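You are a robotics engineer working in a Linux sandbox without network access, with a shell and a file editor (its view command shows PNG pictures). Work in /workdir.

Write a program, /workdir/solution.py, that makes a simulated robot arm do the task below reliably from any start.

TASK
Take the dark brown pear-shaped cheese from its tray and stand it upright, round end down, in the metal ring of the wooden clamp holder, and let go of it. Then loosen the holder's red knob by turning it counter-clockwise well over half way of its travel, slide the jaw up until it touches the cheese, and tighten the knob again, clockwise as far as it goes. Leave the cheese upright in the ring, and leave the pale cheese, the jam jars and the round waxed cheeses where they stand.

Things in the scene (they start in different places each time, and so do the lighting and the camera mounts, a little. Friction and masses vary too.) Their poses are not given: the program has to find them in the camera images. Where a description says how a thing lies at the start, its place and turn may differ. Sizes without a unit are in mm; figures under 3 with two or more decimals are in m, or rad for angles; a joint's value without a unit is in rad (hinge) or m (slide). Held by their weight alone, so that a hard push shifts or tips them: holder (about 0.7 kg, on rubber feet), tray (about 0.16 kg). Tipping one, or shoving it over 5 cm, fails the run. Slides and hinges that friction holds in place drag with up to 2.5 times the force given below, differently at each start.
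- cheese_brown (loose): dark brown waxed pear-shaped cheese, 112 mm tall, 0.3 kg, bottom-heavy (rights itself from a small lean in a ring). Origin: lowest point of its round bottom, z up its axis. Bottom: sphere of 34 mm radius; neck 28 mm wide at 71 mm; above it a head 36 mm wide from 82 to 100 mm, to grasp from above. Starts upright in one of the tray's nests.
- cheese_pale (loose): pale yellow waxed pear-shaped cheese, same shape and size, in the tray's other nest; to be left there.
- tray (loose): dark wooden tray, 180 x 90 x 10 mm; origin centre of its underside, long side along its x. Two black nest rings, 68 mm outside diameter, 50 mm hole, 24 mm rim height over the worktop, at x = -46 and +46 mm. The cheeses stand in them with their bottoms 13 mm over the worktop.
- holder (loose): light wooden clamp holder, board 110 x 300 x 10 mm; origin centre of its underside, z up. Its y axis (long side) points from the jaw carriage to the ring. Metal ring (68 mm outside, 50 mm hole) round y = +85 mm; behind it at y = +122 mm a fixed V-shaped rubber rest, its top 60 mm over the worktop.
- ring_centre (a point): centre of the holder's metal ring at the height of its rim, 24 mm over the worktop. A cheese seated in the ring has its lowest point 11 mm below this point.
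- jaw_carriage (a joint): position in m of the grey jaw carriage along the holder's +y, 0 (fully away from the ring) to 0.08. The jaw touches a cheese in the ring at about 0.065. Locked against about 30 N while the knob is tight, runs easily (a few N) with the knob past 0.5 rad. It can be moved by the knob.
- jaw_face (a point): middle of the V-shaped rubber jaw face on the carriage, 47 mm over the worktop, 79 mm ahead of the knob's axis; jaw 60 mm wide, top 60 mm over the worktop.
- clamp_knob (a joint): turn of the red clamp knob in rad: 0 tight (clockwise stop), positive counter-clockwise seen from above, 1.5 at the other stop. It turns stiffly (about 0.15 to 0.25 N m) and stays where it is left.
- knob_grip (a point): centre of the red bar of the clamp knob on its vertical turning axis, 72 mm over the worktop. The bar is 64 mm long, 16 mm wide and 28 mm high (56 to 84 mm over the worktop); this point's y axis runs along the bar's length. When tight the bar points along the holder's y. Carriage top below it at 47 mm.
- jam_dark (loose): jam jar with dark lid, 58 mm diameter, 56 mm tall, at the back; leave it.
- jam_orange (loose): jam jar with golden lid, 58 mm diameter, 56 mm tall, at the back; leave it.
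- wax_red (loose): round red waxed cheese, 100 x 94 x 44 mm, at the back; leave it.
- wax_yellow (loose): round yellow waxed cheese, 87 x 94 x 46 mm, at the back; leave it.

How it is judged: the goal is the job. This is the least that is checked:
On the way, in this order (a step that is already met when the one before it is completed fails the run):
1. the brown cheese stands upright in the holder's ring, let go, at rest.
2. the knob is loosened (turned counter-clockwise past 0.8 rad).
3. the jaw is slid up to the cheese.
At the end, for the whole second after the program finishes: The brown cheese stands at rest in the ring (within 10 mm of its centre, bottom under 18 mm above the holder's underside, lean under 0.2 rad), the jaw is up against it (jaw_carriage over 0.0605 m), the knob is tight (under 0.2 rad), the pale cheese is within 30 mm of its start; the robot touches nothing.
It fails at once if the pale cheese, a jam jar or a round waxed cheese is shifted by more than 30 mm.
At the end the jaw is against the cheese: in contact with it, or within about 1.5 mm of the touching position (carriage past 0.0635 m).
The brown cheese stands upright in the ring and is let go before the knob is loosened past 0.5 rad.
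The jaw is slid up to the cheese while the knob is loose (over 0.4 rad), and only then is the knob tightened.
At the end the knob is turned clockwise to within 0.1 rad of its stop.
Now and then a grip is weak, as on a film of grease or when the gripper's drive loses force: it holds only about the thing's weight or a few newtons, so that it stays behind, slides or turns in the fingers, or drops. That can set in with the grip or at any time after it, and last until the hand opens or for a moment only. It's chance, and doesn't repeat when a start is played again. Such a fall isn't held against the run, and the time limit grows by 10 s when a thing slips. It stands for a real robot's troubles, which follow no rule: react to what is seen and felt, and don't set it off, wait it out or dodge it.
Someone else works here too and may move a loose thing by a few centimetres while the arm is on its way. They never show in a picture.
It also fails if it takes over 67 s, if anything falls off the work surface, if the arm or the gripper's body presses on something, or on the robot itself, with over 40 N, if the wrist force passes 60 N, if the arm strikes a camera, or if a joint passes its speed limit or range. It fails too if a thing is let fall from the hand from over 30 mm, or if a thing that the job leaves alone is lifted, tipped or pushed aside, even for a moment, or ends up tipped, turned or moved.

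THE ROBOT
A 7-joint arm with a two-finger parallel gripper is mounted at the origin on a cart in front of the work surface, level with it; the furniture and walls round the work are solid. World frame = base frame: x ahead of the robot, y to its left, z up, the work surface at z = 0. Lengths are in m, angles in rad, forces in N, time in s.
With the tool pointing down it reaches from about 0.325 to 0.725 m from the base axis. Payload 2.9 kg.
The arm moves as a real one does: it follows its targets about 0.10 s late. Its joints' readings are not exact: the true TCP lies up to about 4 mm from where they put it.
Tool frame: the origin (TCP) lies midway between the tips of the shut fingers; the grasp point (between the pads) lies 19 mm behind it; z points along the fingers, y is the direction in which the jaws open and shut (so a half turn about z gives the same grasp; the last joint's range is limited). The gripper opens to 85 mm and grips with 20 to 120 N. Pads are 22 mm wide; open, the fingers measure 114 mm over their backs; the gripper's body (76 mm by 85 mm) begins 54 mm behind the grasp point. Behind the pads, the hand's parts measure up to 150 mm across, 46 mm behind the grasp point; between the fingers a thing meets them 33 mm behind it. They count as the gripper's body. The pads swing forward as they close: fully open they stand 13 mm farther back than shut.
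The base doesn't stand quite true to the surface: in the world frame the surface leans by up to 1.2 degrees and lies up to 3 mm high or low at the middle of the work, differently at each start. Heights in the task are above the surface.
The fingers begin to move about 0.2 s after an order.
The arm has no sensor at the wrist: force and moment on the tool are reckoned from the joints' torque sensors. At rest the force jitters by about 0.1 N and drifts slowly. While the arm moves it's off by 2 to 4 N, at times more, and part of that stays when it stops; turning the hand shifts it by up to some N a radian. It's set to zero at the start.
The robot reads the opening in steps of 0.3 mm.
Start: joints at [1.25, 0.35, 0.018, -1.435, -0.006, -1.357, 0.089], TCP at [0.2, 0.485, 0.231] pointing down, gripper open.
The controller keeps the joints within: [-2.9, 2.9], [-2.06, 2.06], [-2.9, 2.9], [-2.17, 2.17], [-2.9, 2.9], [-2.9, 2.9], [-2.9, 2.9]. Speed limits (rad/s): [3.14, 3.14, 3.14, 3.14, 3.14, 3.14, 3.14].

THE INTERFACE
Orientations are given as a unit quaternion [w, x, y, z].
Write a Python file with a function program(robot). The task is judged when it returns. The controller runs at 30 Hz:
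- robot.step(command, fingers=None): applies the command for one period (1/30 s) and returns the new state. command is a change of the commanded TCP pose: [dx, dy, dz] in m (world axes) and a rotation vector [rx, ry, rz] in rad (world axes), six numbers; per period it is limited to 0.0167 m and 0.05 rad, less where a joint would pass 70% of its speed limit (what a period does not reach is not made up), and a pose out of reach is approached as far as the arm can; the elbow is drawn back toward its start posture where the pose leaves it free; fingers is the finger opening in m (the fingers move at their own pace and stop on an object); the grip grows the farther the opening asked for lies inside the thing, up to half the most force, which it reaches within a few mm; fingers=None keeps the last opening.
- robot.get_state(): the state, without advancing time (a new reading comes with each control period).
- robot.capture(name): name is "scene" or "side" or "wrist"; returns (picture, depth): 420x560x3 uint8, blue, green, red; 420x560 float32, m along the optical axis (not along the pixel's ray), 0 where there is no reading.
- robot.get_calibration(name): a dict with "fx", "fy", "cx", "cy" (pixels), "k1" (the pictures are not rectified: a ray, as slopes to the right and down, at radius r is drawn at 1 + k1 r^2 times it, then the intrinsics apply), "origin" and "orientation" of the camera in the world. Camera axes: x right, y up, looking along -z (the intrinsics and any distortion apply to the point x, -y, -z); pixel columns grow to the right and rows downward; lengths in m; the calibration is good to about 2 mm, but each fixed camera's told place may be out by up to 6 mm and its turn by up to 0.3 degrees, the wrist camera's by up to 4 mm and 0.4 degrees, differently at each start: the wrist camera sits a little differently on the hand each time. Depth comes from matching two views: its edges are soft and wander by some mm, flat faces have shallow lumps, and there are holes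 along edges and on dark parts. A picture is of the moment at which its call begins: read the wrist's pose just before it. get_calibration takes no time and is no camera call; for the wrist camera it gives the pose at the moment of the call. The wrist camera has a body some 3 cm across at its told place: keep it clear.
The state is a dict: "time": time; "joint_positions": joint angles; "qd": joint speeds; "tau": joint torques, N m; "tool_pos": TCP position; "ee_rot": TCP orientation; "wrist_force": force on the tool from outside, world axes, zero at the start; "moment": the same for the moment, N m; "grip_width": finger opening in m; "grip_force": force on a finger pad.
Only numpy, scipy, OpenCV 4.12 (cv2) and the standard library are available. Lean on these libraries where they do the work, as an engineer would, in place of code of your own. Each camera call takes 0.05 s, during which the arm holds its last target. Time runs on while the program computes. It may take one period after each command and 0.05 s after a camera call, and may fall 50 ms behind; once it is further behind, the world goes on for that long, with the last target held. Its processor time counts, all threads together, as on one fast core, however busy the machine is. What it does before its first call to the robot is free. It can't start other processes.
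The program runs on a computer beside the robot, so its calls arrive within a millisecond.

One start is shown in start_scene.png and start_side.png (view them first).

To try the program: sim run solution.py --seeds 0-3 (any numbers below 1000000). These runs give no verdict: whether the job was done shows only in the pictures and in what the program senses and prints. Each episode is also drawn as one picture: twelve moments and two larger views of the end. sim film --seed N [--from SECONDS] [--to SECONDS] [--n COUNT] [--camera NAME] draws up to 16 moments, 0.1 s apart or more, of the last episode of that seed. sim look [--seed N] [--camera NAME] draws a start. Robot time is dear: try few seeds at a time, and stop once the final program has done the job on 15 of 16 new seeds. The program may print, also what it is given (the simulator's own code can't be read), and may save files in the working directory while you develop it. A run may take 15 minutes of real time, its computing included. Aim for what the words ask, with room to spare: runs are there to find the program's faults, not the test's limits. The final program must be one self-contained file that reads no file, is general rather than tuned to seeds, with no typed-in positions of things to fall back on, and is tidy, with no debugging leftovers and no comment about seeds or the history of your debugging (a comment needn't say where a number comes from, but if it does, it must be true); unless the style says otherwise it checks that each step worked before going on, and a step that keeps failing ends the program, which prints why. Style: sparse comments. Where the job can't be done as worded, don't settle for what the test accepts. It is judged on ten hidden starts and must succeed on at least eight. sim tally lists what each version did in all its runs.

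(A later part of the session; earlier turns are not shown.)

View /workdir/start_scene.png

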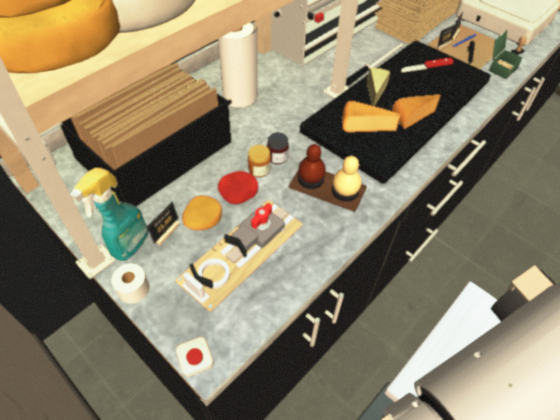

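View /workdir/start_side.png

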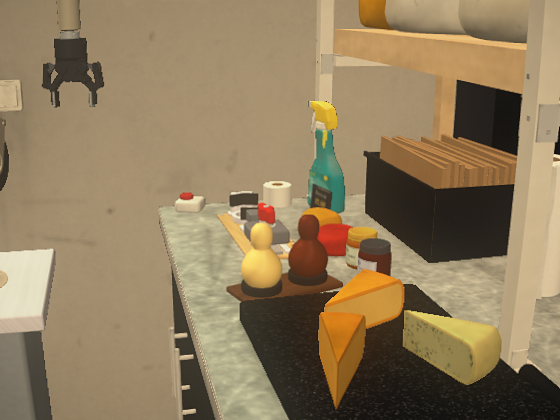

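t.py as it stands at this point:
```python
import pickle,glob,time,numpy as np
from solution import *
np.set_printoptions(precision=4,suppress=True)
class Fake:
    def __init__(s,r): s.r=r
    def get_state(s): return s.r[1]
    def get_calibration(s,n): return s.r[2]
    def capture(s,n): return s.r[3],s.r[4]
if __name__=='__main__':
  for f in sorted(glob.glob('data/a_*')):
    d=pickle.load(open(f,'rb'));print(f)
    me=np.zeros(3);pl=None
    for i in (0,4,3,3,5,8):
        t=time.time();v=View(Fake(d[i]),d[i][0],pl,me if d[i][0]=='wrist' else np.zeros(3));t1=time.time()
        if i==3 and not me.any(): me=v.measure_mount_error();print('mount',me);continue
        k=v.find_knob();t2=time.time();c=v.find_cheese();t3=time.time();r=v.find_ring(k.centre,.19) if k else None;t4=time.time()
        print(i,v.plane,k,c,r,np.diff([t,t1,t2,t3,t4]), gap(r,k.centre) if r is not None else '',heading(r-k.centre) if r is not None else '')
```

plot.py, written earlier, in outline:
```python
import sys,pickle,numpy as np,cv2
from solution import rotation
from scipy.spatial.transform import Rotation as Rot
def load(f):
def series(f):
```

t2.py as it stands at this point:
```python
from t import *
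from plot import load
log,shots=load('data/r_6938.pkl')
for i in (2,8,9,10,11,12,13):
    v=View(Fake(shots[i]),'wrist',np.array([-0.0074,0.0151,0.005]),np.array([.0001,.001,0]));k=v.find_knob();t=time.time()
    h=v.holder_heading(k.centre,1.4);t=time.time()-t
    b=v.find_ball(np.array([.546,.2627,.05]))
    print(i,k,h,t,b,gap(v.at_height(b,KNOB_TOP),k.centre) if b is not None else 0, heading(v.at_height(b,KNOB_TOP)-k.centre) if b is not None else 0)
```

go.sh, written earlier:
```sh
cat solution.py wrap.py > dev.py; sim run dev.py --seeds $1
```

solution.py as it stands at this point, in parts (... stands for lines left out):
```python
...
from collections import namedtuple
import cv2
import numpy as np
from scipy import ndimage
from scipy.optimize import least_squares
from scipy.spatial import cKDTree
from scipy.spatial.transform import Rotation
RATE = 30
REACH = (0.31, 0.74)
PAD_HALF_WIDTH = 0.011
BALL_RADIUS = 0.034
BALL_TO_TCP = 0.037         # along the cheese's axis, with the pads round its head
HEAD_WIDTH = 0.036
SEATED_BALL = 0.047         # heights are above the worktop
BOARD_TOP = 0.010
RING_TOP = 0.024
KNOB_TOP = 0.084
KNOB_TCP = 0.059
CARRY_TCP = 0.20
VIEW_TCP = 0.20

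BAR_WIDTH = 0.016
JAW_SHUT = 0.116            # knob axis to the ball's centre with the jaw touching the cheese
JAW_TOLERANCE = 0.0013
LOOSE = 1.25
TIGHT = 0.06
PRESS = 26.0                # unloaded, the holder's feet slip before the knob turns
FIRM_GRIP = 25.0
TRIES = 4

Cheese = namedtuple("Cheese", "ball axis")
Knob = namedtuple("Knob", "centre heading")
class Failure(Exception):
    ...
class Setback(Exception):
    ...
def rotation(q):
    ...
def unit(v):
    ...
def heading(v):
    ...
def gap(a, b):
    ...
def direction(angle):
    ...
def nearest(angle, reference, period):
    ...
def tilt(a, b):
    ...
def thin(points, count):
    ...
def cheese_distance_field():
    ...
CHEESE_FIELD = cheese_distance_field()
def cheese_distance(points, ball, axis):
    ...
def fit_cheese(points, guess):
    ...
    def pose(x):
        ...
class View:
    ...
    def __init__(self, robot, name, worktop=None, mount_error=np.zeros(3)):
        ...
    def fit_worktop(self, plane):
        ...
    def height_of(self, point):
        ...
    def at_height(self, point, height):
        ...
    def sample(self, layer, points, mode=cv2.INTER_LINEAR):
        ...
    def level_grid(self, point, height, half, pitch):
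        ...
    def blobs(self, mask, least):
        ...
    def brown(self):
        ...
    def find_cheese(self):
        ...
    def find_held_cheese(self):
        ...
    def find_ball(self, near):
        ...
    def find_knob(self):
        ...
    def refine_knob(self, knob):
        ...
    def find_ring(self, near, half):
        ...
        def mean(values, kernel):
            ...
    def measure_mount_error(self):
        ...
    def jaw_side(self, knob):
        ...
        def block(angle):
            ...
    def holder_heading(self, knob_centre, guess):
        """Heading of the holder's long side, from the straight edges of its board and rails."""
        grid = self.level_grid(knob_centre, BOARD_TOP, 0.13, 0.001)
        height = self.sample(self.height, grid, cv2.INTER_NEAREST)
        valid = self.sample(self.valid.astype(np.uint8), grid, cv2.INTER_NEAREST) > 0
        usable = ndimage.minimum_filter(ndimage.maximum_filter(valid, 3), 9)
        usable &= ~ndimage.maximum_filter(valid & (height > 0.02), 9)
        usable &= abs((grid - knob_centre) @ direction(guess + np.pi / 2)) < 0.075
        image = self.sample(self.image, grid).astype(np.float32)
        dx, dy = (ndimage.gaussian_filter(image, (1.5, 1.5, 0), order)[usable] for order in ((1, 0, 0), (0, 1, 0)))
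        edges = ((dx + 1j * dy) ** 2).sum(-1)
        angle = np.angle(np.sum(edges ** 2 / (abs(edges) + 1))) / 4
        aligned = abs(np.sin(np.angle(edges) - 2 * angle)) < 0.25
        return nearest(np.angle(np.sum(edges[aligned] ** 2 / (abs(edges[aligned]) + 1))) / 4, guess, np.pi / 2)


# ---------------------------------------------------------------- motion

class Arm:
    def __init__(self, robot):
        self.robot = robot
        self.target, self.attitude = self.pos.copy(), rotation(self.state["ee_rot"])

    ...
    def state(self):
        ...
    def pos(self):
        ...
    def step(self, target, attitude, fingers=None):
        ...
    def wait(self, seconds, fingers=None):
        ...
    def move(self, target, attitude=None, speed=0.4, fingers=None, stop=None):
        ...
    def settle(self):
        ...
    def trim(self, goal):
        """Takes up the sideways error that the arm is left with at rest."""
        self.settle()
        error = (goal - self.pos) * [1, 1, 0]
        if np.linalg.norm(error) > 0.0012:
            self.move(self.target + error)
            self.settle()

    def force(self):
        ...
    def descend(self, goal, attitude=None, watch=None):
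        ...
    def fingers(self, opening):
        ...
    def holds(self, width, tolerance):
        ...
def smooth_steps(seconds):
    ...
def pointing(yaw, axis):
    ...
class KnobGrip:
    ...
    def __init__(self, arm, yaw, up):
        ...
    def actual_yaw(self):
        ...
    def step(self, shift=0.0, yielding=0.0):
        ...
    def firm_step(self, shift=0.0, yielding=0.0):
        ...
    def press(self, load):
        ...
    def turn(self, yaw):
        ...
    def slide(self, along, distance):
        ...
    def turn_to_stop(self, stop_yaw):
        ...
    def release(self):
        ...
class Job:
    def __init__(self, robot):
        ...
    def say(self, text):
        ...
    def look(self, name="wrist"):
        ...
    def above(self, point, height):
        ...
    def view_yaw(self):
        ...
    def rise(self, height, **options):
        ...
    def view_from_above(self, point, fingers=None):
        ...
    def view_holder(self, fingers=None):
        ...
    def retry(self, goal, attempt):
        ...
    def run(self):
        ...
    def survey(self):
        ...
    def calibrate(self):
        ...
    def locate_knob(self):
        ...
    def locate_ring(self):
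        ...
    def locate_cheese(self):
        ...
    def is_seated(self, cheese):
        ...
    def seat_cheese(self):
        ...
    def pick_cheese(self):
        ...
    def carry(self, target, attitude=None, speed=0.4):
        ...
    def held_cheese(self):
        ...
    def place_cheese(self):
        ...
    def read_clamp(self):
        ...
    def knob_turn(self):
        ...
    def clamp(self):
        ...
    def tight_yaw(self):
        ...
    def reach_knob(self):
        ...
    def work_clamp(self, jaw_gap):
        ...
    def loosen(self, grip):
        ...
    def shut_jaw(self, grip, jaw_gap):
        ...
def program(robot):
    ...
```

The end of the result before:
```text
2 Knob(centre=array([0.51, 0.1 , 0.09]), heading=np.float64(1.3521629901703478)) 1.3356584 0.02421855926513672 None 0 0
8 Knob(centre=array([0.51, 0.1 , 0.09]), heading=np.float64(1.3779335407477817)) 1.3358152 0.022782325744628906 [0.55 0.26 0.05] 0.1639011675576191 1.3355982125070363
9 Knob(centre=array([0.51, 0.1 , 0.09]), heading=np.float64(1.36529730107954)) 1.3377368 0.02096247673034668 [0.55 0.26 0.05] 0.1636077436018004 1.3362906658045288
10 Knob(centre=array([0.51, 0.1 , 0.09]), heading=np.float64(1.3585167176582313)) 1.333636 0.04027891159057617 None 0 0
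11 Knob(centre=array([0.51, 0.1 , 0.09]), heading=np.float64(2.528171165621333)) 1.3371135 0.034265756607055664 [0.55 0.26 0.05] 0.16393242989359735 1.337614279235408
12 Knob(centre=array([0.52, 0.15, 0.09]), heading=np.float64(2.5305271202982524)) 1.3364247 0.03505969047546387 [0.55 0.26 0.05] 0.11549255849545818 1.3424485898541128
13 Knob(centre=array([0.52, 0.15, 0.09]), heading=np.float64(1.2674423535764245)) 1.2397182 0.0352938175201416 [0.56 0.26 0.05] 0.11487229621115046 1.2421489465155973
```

```bash
cd /workdir; sed -i 's/^JAW_SHUT = 0.116 /JAW_SHUT = 0.1155/; s/^JAW_TOLERANCE = 0.0013/JAW_TOLERANCE = 0.001/' solution.py; bash go.sh 1-4
```

```text
seed 1: ran (50.91 s, 0.06 s of it while the program computed)
  peaks (forces smoothed over 0.04 s; joint_speed as a share of its limit): {'wrist_N': 9.02, 'joint_speed': 0.25}
  printed:
    /workdir/data/r_3870.pkl
      4.2 s  Cheese(ball=array([ 0.6032, -0.1076,  0.0471]), axis=array([ 0.0334, -0.0001,  0.9994]))
     10.1 s  Cheese(ball=array([ 0.0005, -0.0001,  0.0404]), axis=array([ 0.0011,  0.0013, -1.    ])) [0.4594 0.2358 0.0253]
     11.2 s  Cheese(ball=array([ 0.0004, -0.0001,  0.0404]), axis=array([ 0.0022,  0.002 , -1.    ])) [0.4594 0.2363 0.0256]
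     13.7 s  touch 0.0478 [ 0.0001 -0.0006  0.0238]
     16.1 s  could not stand the cheese in the ring: it does not stand upright in the ring
     17.1 s  Cheese(ball=array([0.4592, 0.2359, 0.0493]), axis=array([0.031 , 0.004 , 0.9995]))
     21.4 s  Cheese(ball=array([ 0.0004, -0.0001,  0.0399]), axis=array([ 0.0009,  0.0003, -1.    ])) [0.4594 0.2358 0.0253]
     22.6 s  Cheese(ball=array([0.0003, 0.0001, 0.0398]), axis=array([ 0.0026, -0.0042, -1.    ])) [0.4591 0.2358 0.0255]
     25.0 s  touch 0.0487 [ 0.0007 -0.0009  0.0247]
     27.4 s  could not stand the cheese in the ring: it does not stand upright in the ring
     28.4 s  Cheese(ball=array([0.4591, 0.2359, 0.0493]), axis=array([ 0.0279, -0.0036,  0.9996]))
     32.7 s  Cheese(ball=array([0.0005, 0.0002, 0.0399]), axis=array([ 0.0029, -0.002 , -1.    ])) [0.4591 0.2358 0.0253]
     33.6 s  Cheese(ball=array([0.0006, 0.0002, 0.0399]), axis=array([ 0.0011, -0.0055, -1.    ])) [0.4586 0.2353 0.0255]
     36.1 s  touch 0.0480 [0.0009 0.0001 0.024 ]
     38.5 s  could not stand the cheese in the ring: it does not stand upright in the ring
     39.5 s  Cheese(ball=array([0.4592, 0.236 , 0.0494]), axis=array([ 0.0234, -0.0065,  0.9997]))
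     43.9 s  Cheese(ball=array([-0.0024, -0.0003,  0.0426]), axis=array([ 0.0506,  0.001 , -0.9987])) [0.4591 0.2358 0.0253]
     44.8 s  Cheese(ball=array([-0.0025, -0.0001,  0.0427]), axis=array([ 0.0512,  0.0022, -0.9987])) [0.4596 0.2358 0.0255]
     47.3 s  touch 0.0478 [0.0002 0.0001 0.0238]
     49.6 s  could not stand the cheese in the ring: it does not stand upright in the ring
    Stopped: could not stand the cheese in the ring in 4 tries
seed 2: ran (37.52 s, 0.05 s of it while the program computed)
  peaks (forces smoothed over 0.04 s; joint_speed as a share of its limit): {'wrist_N': 34.22, 'joint_speed': 0.4}; upsets: ['holder was moved 19 mm at 11.0 s']
  printed:
    /workdir/data/r_2899.pkl
      4.6 s  Cheese(ball=array([ 0.4788, -0.1674,  0.0426]), axis=array([ 0.0155, -0.009 ,  0.9998]))
     10.5 s  Cheese(ball=array([-0.0001, -0.0006,  0.043 ]), axis=array([ 0.0091,  0.0082, -0.9999])) [0.5155 0.2113 0.0244]
     11.4 s  Cheese(ball=array([-0.0003, -0.0006,  0.0429]), axis=array([ 0.0112,  0.008 , -0.9999])) [0.5317 0.2029 0.0245]
     12.5 s  Cheese(ball=array([-0.0002, -0.0005,  0.043 ]), axis=array([ 0.0116,  0.0068, -0.9999])) [0.5319 0.2029 0.0245]
     15.2 s  touch 0.0483 [-0.0001 -0.0003  0.0243]
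     17.5 s  the cheese stands in the ring 0.013 0.0479
     22.0 s  at knob [ 0.0003 -0.     -0.0052] 0.040 1.371
     24.1 s  turned -0.001
     25.3 s  turned -0.000
     26.7 s  turned -0.003
     26.7 s  the knob is loose, at 1.26 rad
     29.3 s  slid True [0.5317 0.2038 0.0479] -0.0004 1.368
     29.3 s  the jaw is against the cheese
     31.9 s  stop at -0.014
     36.2 s  knob at 0.006 rad, jaw -0.6 mm from the cheese
seed 3: ran (37.46 s, 0.11 s of it while the program computed)
  peaks (forces smoothed over 0.04 s; joint_speed as a share of its limit): {'wrist_N': 35.03, 'joint_speed': 0.39}; upsets: ['holder was moved 25 mm at 1.4 s']
  printed:
    /workdir/data/r_6565.pkl
      5.0 s  Cheese(ball=array([ 0.564 , -0.1943,  0.0447]), axis=array([-0.0023, -0.0122,  0.9999]))
     11.5 s  Cheese(ball=array([-0.002 , -0.0006,  0.0479]), axis=array([ 0.0414,  0.0101, -0.9991])) [0.548  0.2739 0.0236]
     12.3 s  Cheese(ball=array([-0.0022, -0.0004,  0.0478]), axis=array([ 0.0427,  0.0068, -0.9991])) [0.5476 0.2742 0.0237]
     15.0 s  touch 0.0478 [-0.0007 -0.0003  0.0238]
     17.4 s  the cheese stands in the ring 0.011 0.0478
     21.9 s  at knob [-0.0001 -0.0001 -0.0052] 0.066 1.335
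     24.0 s  turned 0.001
     25.1 s  turned 0.002
     26.5 s  turned 0.001
     26.5 s  the knob is loose, at 1.26 rad
     29.2 s  slid True [0.5464 0.2741 0.0472] -0.0004 1.335
     29.2 s  the jaw is against the cheese
     31.8 s  stop at -0.015
     36.2 s  knob at 0.008 rad, jaw -0.7 mm from the cheese
seed 4: ran (53.78 s, 0.2 s of it while the program computed)
  peaks (forces smoothed over 0.04 s; joint_speed as a share of its limit): {'wrist_N': 5.99, 'joint_speed': 0.25}
  printed:
    /workdir/data/r_5485.pkl
      4.3 s  Cheese(ball=array([ 0.5665, -0.1036,  0.0476]), axis=array([0.0321, 0.0043, 0.9995]))
     10.1 s  Cheese(ball=array([ 0.0002, -0.0005,  0.0431]), axis=array([ 0.0096,  0.0076, -0.9999])) [0.4791 0.2265 0.0241]
     11.4 s  Cheese(ball=array([ 0.0002, -0.0006,  0.0431]), axis=array([ 0.0079,  0.0096, -0.9999])) [0.4795 0.2263 0.0242]
     14.3 s  touch 0.0480 [0.0001 0.0001 0.024 ]
     16.6 s  could not stand the cheese in the ring: it does not stand upright in the ring
     17.6 s  Cheese(ball=array([0.4789, 0.2266, 0.048 ]), axis=array([0.0208, 0.0143, 0.9997]))
     22.2 s  Cheese(ball=array([ 0.0009, -0.0005,  0.0449]), axis=array([-0.0037,  0.0055, -1.    ])) [0.4787 0.2267 0.024 ]
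     23.5 s  Cheese(ball=array([ 0.001 , -0.0004,  0.045 ]), axis=array([-0.0024,  0.0076, -1.    ])) [0.4793 0.2259 0.0242]
     26.4 s  touch 0.0483 [ 0.0001 -0.0001  0.0243]
     28.7 s  could not stand the cheese in the ring: it does not stand upright in the ring
     29.7 s  Cheese(ball=array([0.479 , 0.2265, 0.0479]), axis=array([0.0141, 0.0196, 0.9997]))
     34.3 s  Cheese(ball=array([ 0.0001, -0.0007,  0.0431]), axis=array([ 0.0092,  0.0114, -0.9999])) [0.4791 0.2265 0.024 ]
     35.6 s  Cheese(ball=array([ 0.    , -0.0008,  0.043 ]), axis=array([ 0.0078,  0.0127, -0.9999])) [0.4794 0.2261 0.0242]
     38.2 s  touch 0.0508 [ 0.0003 -0.0008  0.0268]
     40.5 s  could not stand the cheese in the ring: it does not stand upright in the ring
     41.5 s  Cheese(ball=array([0.4789, 0.2267, 0.0479]), axis=array([0.0004, 0.0179, 0.9998]))
     46.2 s  Cheese(ball=array([ 0.0002, -0.0004,  0.0432]), axis=array([ 0.0072,  0.0054, -1.    ])) [0.4792 0.2267 0.024 ]
     47.4 s  Cheese(ball=array([ 0.0001, -0.0004,  0.0431]), axis=array([ 0.0077,  0.007 , -0.9999])) [0.4796 0.2264 0.0242]
     50.2 s  touch 0.0486 [-0.0001 -0.0004  0.0246]
     52.5 s  could not stand the cheese in the ring: it does not stand upright in the ring
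    Stopped: could not stand the cheese in the ring in 4 tries
seed 1 drawn, picture: /workdir/pics/film_10_1.png
seed 2 drawn, picture: /workdir/pics/film_10_2.png
seed 3 drawn, picture: /workdir/pics/film_10_3.png
seed 4 drawn, picture: /workdir/pics/film_10_4.png
4 run
```

```bash
cd /workdir; cat > t2.py <<'E'
from t import *
from plot import load
np.set_printoptions(precision=4)
for f in ('3870','5485','6565'):
  log,shots=load(f'data/r_{f}.pkl');pl=None
  for i in range(0,9):
    v=View(Fake(shots[i]),shots[i][0],pl);k=v.find_knob();pl=v.plane;c=v.find_cheese()
    print(i,'%.1f'%shots[i][1]['time'],v.tcp,k,k and v.holder_heading(k.centre,1.6),c,c and v.height_of(c.ball))
E
python3 t2.py; python3 plot.py data/r_6565.pkl 3 23
```

View /workdir/m.png

```text
0 0.0 [0.1966 0.487  0.2284] Knob(centre=array([0.5036, 0.0739, 0.082 ]), heading=np.float64(1.717895741185466)) 1.6561376 Cheese(ball=array([ 0.6076, -0.1073,  0.0408]), axis=array([0.0341, 0.0419, 0.9985])) 0.044760560801190424
1 2.3 [0.4762 0.1532 0.2014] Knob(centre=array([0.4984, 0.076 , 0.0848]), heading=np.float64(-1.3263442144092772)) 1.7333124 None None
2 2.3 [0.4763 0.1541 0.2012] Knob(centre=array([0.4984, 0.076 , 0.0848]), heading=np.float64(-1.3234300435852102)) 1.7348806 None None
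3 4.1 [ 0.6157 -0.1084  0.1657] None None Cheese(ball=array([ 0.6034, -0.1045,  0.0471]), axis=array([ 0.0334, -0.0001,  0.9994])) 0.04752471482577132
4 6.4 [ 0.6043 -0.1075  0.0864] None None Cheese(ball=array([ 0.604 , -0.1043,  0.047 ]), axis=array([ 0.0301, -0.0013,  0.9995])) 0.04745946809580677
5 7.9 [ 0.6064 -0.1076  0.1995] None None None None
6 10.1 [0.4332 0.2264 0.2083] Knob(centre=array([0.4987, 0.076 , 0.0849]), heading=np.float64(-1.3038061406306403)) 1.8009093 Cheese(ball=array([0.4573, 0.1816, 0.162 ]), axis=array([-0.192 ,  0.9458,  0.2619])) 0.16048138861153377
7 11.1 [0.4665 0.2331 0.1498] None None Cheese(ball=array([0.4664, 0.2363, 0.1095]), axis=array([0.019 , 0.0014, 0.9998])) 0.1080978233053205
8 16.0 [0.4665 0.1497 0.2043] Knob(centre=array([0.4983, 0.076 , 0.0849]), heading=np.float64(-1.3051915612779004)) 1.7263173 Cheese(ball=array([0.459 , 0.2394, 0.0493]), axis=array([ 0.024 , -0.0045,  0.9997])) 0.0478546388928312
0 0.0 [0.1941 0.4851 0.2256] Knob(centre=array([0.4818, 0.0604, 0.0896]), heading=np.float64(1.5617942925631243)) 1.5305105 Cheese(ball=array([ 0.5671, -0.1058,  0.0535]), axis=array([0.0464, 0.0554, 0.9974])) 0.04843782362559059
1 2.5 [0.4701 0.1464 0.2108] Knob(centre=array([0.4854, 0.0616, 0.0845]), heading=np.float64(-1.5232046539470436)) 1.5385946 None None
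2 2.5 [0.4702 0.1469 0.2106] Knob(centre=array([0.4854, 0.0616, 0.0845]), heading=np.float64(-1.5255943681941986)) 1.5398881 None None
3 4.2 [ 0.5765 -0.1051  0.1698] Knob(centre=array([0.4911, 0.0642, 0.0855]), heading=np.float64(-1.3649276003015225)) 1.5353328 Cheese(ball=array([ 0.5695, -0.1034,  0.0476]), axis=array([0.0321, 0.0043, 0.9995])) 0.047306916696703366
4 6.4 [ 0.5676 -0.1034  0.0897] None None Cheese(ball=array([ 0.5699, -0.1032,  0.0475]), axis=array([0.0282, 0.0014, 0.9996])) 0.04741699304014603
5 7.9 [ 0.5691 -0.1031  0.2029] Knob(centre=array([0.4849, 0.061 , 0.0856]), heading=np.float64(-1.5334391119265505)) 1.5846494 None None
6 10.0 [0.4538 0.2266 0.2081] Knob(centre=array([0.4862, 0.0618, 0.0848]), heading=np.float64(-1.5134176390897365)) 1.585812 None None
7 11.4 [0.4866 0.2297 0.154 ] None None Cheese(ball=array([0.4899, 0.2297, 0.1109]), axis=array([0.0037, 0.0083, 1.    ])) 0.11086799498192743
8 16.5 [0.4707 0.1454 0.2067] Knob(centre=array([0.4856, 0.0616, 0.0846]), heading=np.float64(-1.5223603467318523)) 1.5383265 Cheese(ball=array([0.4815, 0.2275, 0.0477]), axis=array([0.0178, 0.0031, 0.9998])) 0.04774063418129309
0 0.0 [0.1983 0.4838 0.2255] Knob(centre=array([0.5247, 0.0943, 0.0815]), heading=np.float64(1.3956661676220354)) 1.3300259 Cheese(ball=array([ 0.5702, -0.1966,  0.0446]), axis=array([-0.0579, -0.0116,  0.9983])) 0.04756080566580242
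1 2.4 [0.5191 0.1823 0.2032] Knob(centre=array([0.5104, 0.1149, 0.0819]), heading=np.float64(1.4198259355950473)) 1.3342328 None None
2 2.4 [0.5193 0.1826 0.2029] Knob(centre=array([0.5104, 0.115 , 0.0819]), heading=np.float64(1.4071848419642887)) 1.3348572 None None
3 4.9 [ 0.5713 -0.1951  0.1655] None None Cheese(ball=array([ 0.5667, -0.1947,  0.0447]), axis=array([-0.0023, -0.0122,  0.9999])) 0.047335445097643744
4 6.9 [ 0.5631 -0.1946  0.0843] None None Cheese(ball=array([ 0.5671, -0.1946,  0.0446]), axis=array([-0.0077, -0.0158,  0.9998])) 0.04726458877300189
5 8.4 [ 0.5619 -0.1955  0.1998] None None None None
6 11.4 [0.5126 0.2818 0.2072] Knob(centre=array([0.511 , 0.115 , 0.0821]), heading=np.float64(1.400653040282865)) 1.3386908 None None
7 12.3 [0.5492 0.2725 0.1588] None None Cheese(ball=array([0.5528, 0.272 , 0.1111]), axis=array([-0.022 ,  0.0029,  0.9998])) 0.111134209123724
8 17.3 [0.5077 0.2028 0.2044] Knob(centre=array([0.5105, 0.1148, 0.082 ]), heading=np.float64(1.4135946160391921)) 1.3354206 Cheese(ball=array([0.5489, 0.2737, 0.0474]), axis=array([-0.0144, -0.0008,  0.9999])) 0.04774105403909392
```

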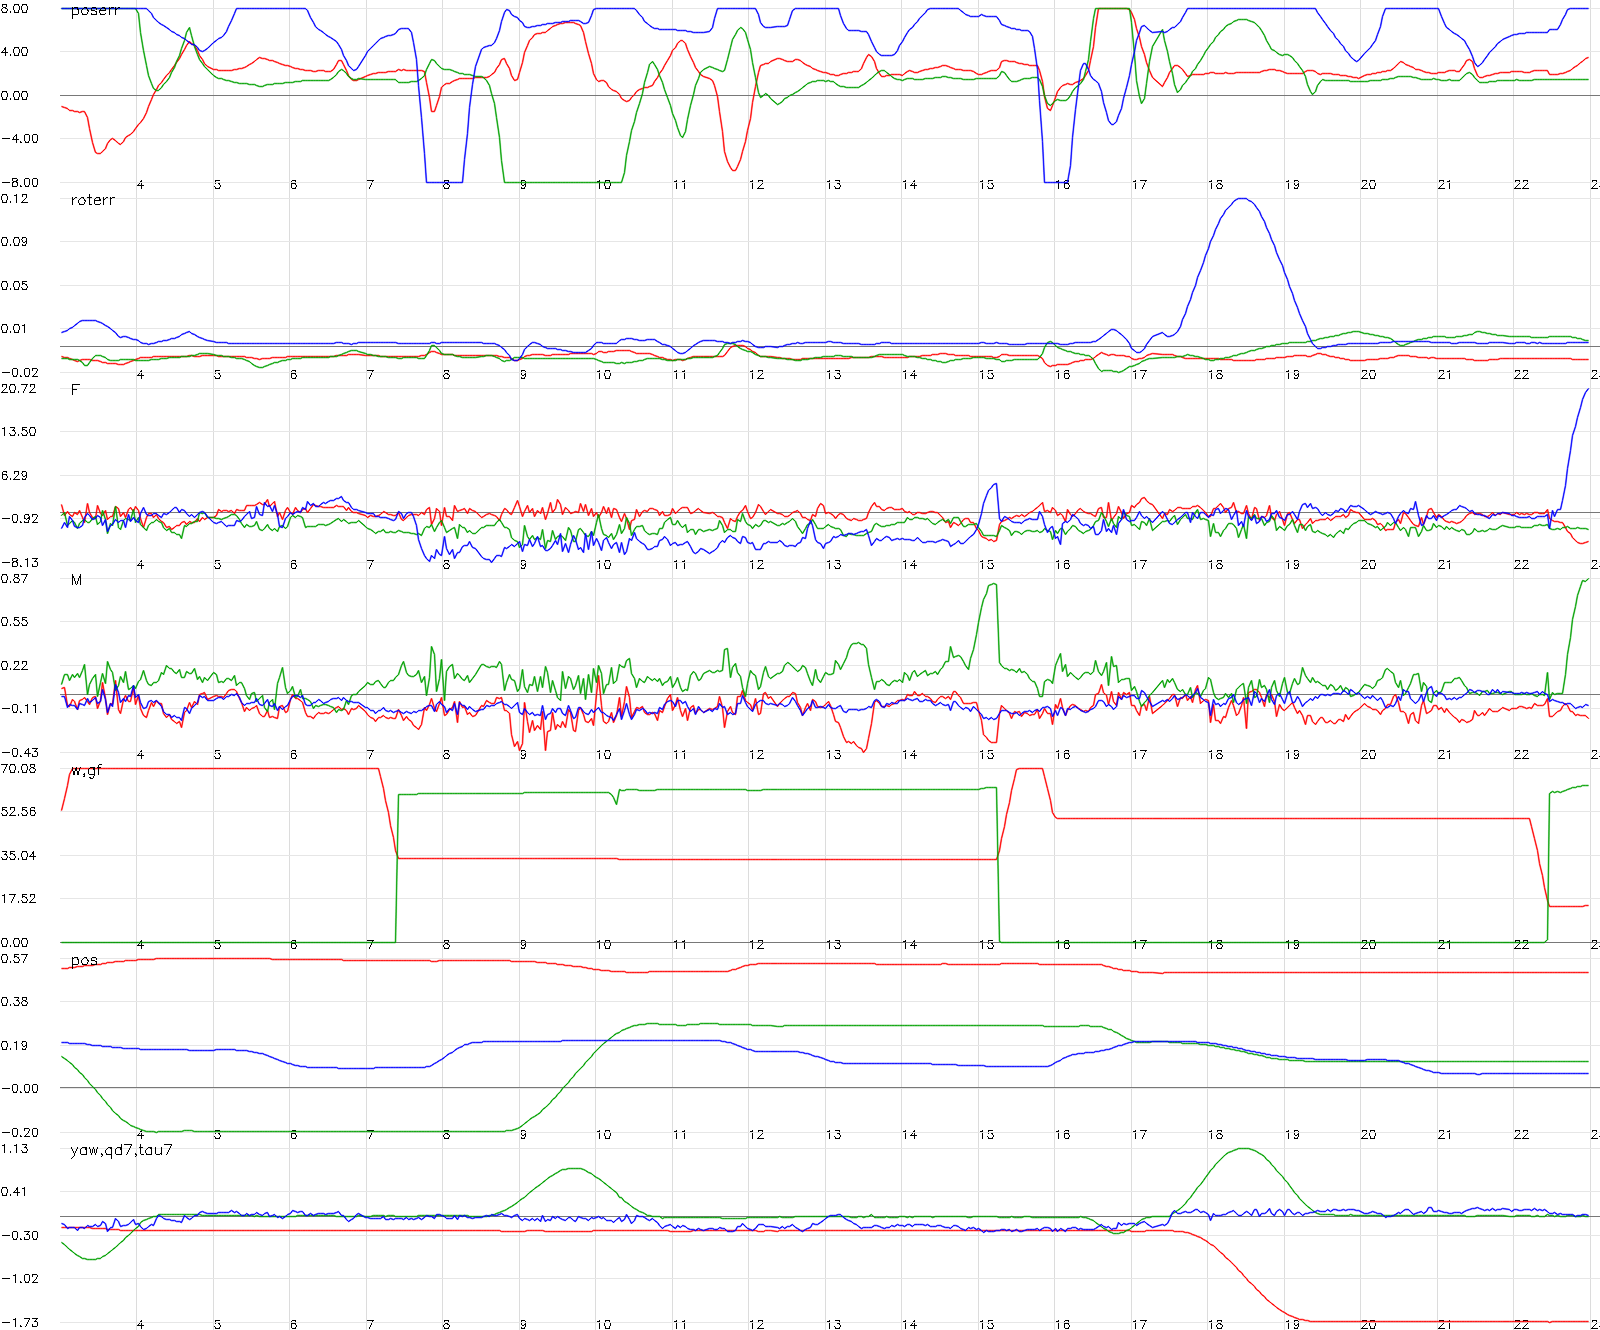

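```bash
cd /workdir; python3 - <<'E'
s=open('solution.py').read()
a=s.index("        usable &= abs((grid - knob_centre)");b=s.index("# ---------------------------------------------------------------- motion")
s=s[:a]+'''        usable &= abs((grid - knob_centre) @ direction(guess + np.pi / 2)) < 0.07
        usable &= (grid - knob_centre) @ direction(guess) > -0.05
        image = self.sample(self.image, grid).astype(np.float32)
        dx, dy = (ndimage.gaussian_filter(image, (1.5, 1.5, 0), order)[usable] for order in ((1, 0, 0), (0, 1, 0)))
        edges = ((dx + 1j * dy) ** 2).sum(-1)
        strength, fourfold = np.sqrt(abs(edges)), np.exp(2j * np.angle(edges))
        strength[strength < np.percentile(strength, 80)] = 0
        mode = np.sum(strength * fourfold)
        for sharpness in (3, 10, 30, 30):
            mode = np.sum(strength * fourfold * np.exp(sharpness * (np.real(fourfold * abs(mode) / mode) - 1)))
        return nearest(float(np.angle(mode)) / 4, guess, np.pi / 2)


'''+s[b:]
s=s.replace('''        """Takes up the sideways error that the arm is left with at rest."""
        self.settle()
        error = (goal - self.pos) * [1, 1, 0]
        if np.linalg.norm(error) > 0.0012:''','''        """Takes up the error that the arm is left with at rest."""
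        self.settle()
        error = goal - self.pos
        if np.linalg.norm(error[:2]) > 0.0012 or abs(error[2]) > 0.003:''')
open('solution.py','w').write(s)
E
cat > t2.py <<'E'
from t import *
from plot import load
for f in sorted(glob.glob('data/r_*')):
  log,shots=load(f);pl=None;o=[]
  for i in range(0,min(len(shots),22)):
    v=View(Fake(shots[i]),shots[i][0],pl);k=v.find_knob();pl=v.plane
    if i==0: g=v.jaw_side(k)
    if k:
        o.append('%d:%.3f/%.3f'%(i,v.holder_heading(k.centre,g),nearest(k.heading,g+.7,np.pi)))
  print(f,*o)
E
python3 t2.py
```

```text
data/r_2899.pkl 0:1.362/1.521 1:1.366/1.400 2:1.367/1.393 6:1.366/1.417 9:1.365/1.407 10:1.365/1.408 11:1.364/1.409 12:1.368/1.411 13:1.366/1.515 14:1.366/1.962 15:1.364/2.614 16:1.370/2.617 17:1.347/1.353
data/r_3870.pkl 0:1.800/1.718 1:1.798/1.815 2:1.802/1.818 6:1.802/1.838 8:1.805/1.836 9:1.801/1.822 12:1.802/1.849 13:1.802/1.859 15:1.808/1.823 16:1.803/1.823 19:1.801/1.845 20:1.800/1.865
data/r_5485.pkl 0:1.583/1.562 1:1.589/1.618 2:1.590/1.616 3:1.595/1.777 5:1.585/1.608 6:1.592/1.628 8:1.589/1.619 9:1.592/1.615 12:1.590/1.631 13:1.594/1.616 15:1.588/1.619 16:1.589/1.620 19:1.589/1.627 20:1.591/1.648
data/r_6565.pkl 0:1.330/1.396 1:1.335/1.420 2:1.334/1.407 6:1.337/1.401 8:1.335/1.414 9:1.337/1.418 10:1.334/1.408 11:1.335/1.401 12:1.335/1.474 13:1.341/1.924 14:1.338/2.584 15:1.339/2.585 16:1.334/1.341
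data/r_6938.pkl 0:1.325/1.322 1:1.333/1.351 2:1.335/1.352 8:1.333/1.378 9:1.335/1.365 10:1.332/1.359 11:1.340/2.528 12:1.338/2.531 13:1.241/1.267
```

```bash
cd /workdir; bash go.sh 4-9
```

```text
seed 4: ran (54.63 s, 0.07 s of it while the program computed)
  peaks (forces smoothed over 0.04 s; joint_speed as a share of its limit): {'wrist_N': 10.29, 'joint_speed': 0.37}
  printed:
    /workdir/data/r_5485.pkl
      4.1 s  Cheese(ball=array([ 0.5663, -0.1037,  0.0476]), axis=array([0.0346, 0.0024, 0.9994]))
     10.0 s  Cheese(ball=array([ 0.0002, -0.0006,  0.0377]), axis=array([ 0.0059,  0.0127, -0.9999])) [0.4791 0.2265 0.024 ]
     11.0 s  Cheese(ball=array([ 0.0003, -0.0006,  0.0379]), axis=array([ 0.0057,  0.0128, -0.9999])) [0.4796 0.2265 0.0242]
     11.6 s  Cheese(ball=array([ 0.0002, -0.0004,  0.0379]), axis=array([ 0.0054,  0.0062, -1.    ])) [0.48   0.2268 0.0241]
     14.0 s  touch 0.0477 [ 0.0003 -0.0001  0.0237]
     16.4 s  the cheese stands in the ring 0.011 0.0478
     20.9 s  at knob [-0.     -0.0003  0.0001] 0.044 1.586
     25.8 s  could not clamp the cheese: the grip on the knob is not firm
     30.1 s  at knob [ 0.0003 -0.0002  0.0017] 0.041 1.587
     35.0 s  could not clamp the cheese: the grip on the knob is not firm
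     39.3 s  at knob [ 0.0004 -0.0002  0.0018] 0.035 1.587
     44.2 s  could not clamp the cheese: the grip on the knob is not firm
     48.4 s  at knob [ 0.0005 -0.0002  0.0018] 0.037 1.588
     53.3 s  could not clamp the cheese: the grip on the knob is not firm
    Stopped: could not clamp the cheese in 4 tries
seed 5: ran (35.94 s, 0.06 s of it while the program computed)
  peaks (forces smoothed over 0.04 s; joint_speed as a share of its limit): {'wrist_N': 35.89, 'joint_speed': 0.4}
  printed:
    /workdir/data/r_3748.pkl
      4.7 s  Cheese(ball=array([ 0.4385, -0.1275,  0.0418]), axis=array([ 0.0176, -0.0155,  0.9997]))
     10.2 s  Cheese(ball=array([ 0.0005, -0.0004,  0.0365]), axis=array([ 0.0059,  0.0078, -1.    ])) [0.5193 0.2053 0.0241]
     11.2 s  Cheese(ball=array([ 0.0004, -0.0004,  0.0365]), axis=array([ 0.0055,  0.003 , -1.    ])) [0.5189 0.206  0.0242]
     13.4 s  touch 0.0478 [-0.     -0.0009  0.0238]
     15.8 s  the cheese stands in the ring 0.005 0.0478
     20.1 s  at knob [0.0005 0.     0.0008] 0.096 1.667
     22.1 s  turned 0.002
     23.3 s  turned 0.002
     24.7 s  turned 0.004
     24.7 s  the knob is loose, at 1.24 rad
     27.7 s  slid True [0.5186 0.2058 0.0477] -0.0004 1.672
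     27.7 s  the jaw is against the cheese
     30.3 s  stop at -0.014
     34.6 s  knob at -0.002 rad, jaw -1.1 mm from the cheese
seed 6: ran (37.47 s, 0.08 s of it while the program computed)
  peaks (forces smoothed over 0.04 s; joint_speed as a share of its limit): {'wrist_N': 34.78, 'joint_speed': 0.41}
  printed:
    /workdir/data/r_4317.pkl
      4.8 s  Cheese(ball=array([ 0.4872, -0.1788,  0.0516]), axis=array([ 0.0361, -0.0068,  0.9993]))
     10.9 s  Cheese(ball=array([ 0.    , -0.0002,  0.0373]), axis=array([ 0.009 ,  0.0039, -1.    ])) [0.5495 0.2332 0.0277]
     11.8 s  Cheese(ball=array([ 0.    , -0.0003,  0.0371]), axis=array([ 0.0094,  0.0075, -0.9999])) [0.5499 0.233  0.0282]
     12.3 s  Cheese(ball=array([ 0.    , -0.0003,  0.0373]), axis=array([ 0.0078,  0.0036, -1.    ])) [0.5496 0.2326 0.0282]
     12.7 s  Cheese(ball=array([ 0.    , -0.0004,  0.0372]), axis=array([ 0.0068,  0.0058, -1.    ])) [0.5499 0.2331 0.0282]
     14.9 s  touch 0.0500 [ 0.0005 -0.0003  0.026 ]
     17.2 s  the cheese stands in the ring 0.049 0.0486
     21.8 s  at knob [-0.0001 -0.      0.0005] 0.089 1.511
     23.8 s  turned -0.002
     24.9 s  turned 0.004
     26.4 s  turned -0.000
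     26.4 s  the knob is loose, at 1.24 rad
     29.4 s  slid True [0.5489 0.2338 0.0524] -0.0002 1.515
     29.4 s  the jaw is against the cheese
     31.8 s  stop at -0.015
     36.2 s  knob at 0.002 rad, jaw -0.2 mm from the cheese
seed 7: ran (34.92 s)
  peaks (forces smoothed over 0.04 s; joint_speed as a share of its limit): {'wrist_N': 34.76, 'joint_speed': 0.39}
  printed:
    /workdir/data/r_7723.pkl
      4.4 s  Cheese(ball=array([ 0.5459, -0.071 ,  0.0466]), axis=array([ 0.0119, -0.0158,  0.9998]))
      9.7 s  Cheese(ball=array([ 0.0004, -0.0005,  0.037 ]), axis=array([ 0.0068,  0.0089, -0.9999])) [0.5439 0.2608 0.0276]
     10.7 s  Cheese(ball=array([ 0.0004, -0.0002,  0.0371]), axis=array([ 0.0046,  0.0037, -1.    ])) [0.5444 0.261  0.0281]
     12.8 s  touch 0.0486 [-0.0005 -0.0006  0.0246]
     15.2 s  the cheese stands in the ring 0.003 0.0483
     19.5 s  at knob [ 0.0006 -0.      0.0024] 0.064 1.442
     21.6 s  turned 0.001
     22.7 s  turned 0.000
     24.1 s  turned -0.002
     24.1 s  the knob is loose, at 1.26 rad
     26.7 s  slid True [0.543  0.2614 0.0516] -0.0003 1.441
     26.7 s  the jaw is against the cheese
     29.3 s  stop at -0.012
     33.6 s  knob at 0.005 rad, jaw -0.0 mm from the cheese
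seed 8: ran (36.33 s, 0.13 s of it while the program computed)
  peaks (forces smoothed over 0.04 s; joint_speed as a share of its limit): {'wrist_N': 34.14, 'joint_speed': 0.84}; upsets: ['holder was moved 16 mm at 10.7 s']
  printed:
    /workdir/data/r_4902.pkl
      4.5 s  Cheese(ball=array([ 0.4716, -0.1556,  0.0478]), axis=array([0.0205, 0.0031, 0.9998]))
     10.1 s  Cheese(ball=array([-0.0002, -0.0003,  0.0372]), axis=array([ 0.0157,  0.0012, -0.9999])) [0.5124 0.1855 0.0228]
     11.2 s  Cheese(ball=array([-0.0002,  0.0001,  0.0374]), axis=array([ 0.0159, -0.0042, -0.9999])) [0.5209 0.198  0.023 ]
     11.9 s  Cheese(ball=array([-0.0003, -0.    ,  0.0372]), axis=array([ 0.0155, -0.0005, -0.9999])) [0.5214 0.199  0.0231]
     14.0 s  touch 0.0491 [0.     0.0001 0.0251]
     16.4 s  the cheese stands in the ring 0.004 0.0482
     20.8 s  at knob [0.0007 0.0001 0.0021] 0.065 1.715
     22.9 s  turned 0.001
     24.0 s  turned 0.002
     25.4 s  turned -0.001
     25.4 s  the knob is loose, at 1.24 rad
     28.2 s  slid True [0.5207 0.2009 0.0469] -0.0001 1.717
     28.2 s  the jaw is against the cheese
     30.7 s  stop at -0.020
     35.0 s  knob at 0.024 rad, jaw -0.2 mm from the cheese
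seed 9: ran (39.0 s)
  peaks (forces smoothed over 0.04 s; joint_speed as a share of its limit): {'wrist_N': 32.66, 'joint_speed': 0.71}; upsets: ['holder was moved 22 mm at 10.8 s']
  printed:
    /workdir/data/r_7227.pkl
      4.6 s  Cheese(ball=array([ 0.4573, -0.155 ,  0.0499]), axis=array([0.022 , 0.0071, 0.9997]))
     10.3 s  Cheese(ball=array([-0.0002, -0.0006,  0.0376]), axis=array([ 0.0092,  0.0116, -0.9999])) [0.5256 0.2036 0.023 ]
     11.4 s  could not stand the cheese in the ring: the ring is not in sight
     13.0 s  Cheese(ball=array([-0.0001, -0.0008,  0.0377]), axis=array([ 0.0069,  0.0159, -0.9998])) [0.5058 0.193  0.0234]
     14.0 s  Cheese(ball=array([-0.0002, -0.0007,  0.0376]), axis=array([ 0.01  ,  0.0098, -0.9999])) [0.5064 0.1932 0.0233]
     16.6 s  touch 0.0482 [0.0002 0.     0.0242]
     18.9 s  the cheese stands in the ring 0.009 0.0480
     23.5 s  at knob [ 0.0003 -0.0003  0.0001] 0.034 1.710
     25.6 s  turned 0.003
     26.8 s  turned 0.001
     28.2 s  turned 0.000
     28.2 s  the knob is loose, at 1.24 rad
     30.8 s  slid True [0.5053 0.194  0.0465] -0.0004 1.712
     30.8 s  the jaw is against the cheese
     33.4 s  stop at -0.015
     37.7 s  knob at -0.000 rad, jaw -0.8 mm from the cheese
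seed 4 drawn, picture: /workdir/pics/film_16_4.png
seed 5 drawn, picture: /workdir/pics/film_16_5.png
seed 6 drawn, picture: /workdir/pics/film_16_6.png
seed 7 drawn, picture: /workdir/pics/film_16_7.png
seed 8 drawn, picture: /workdir/pics/film_16_8.png
seed 9 drawn, picture: /workdir/pics/film_16_9.png
6 run
```

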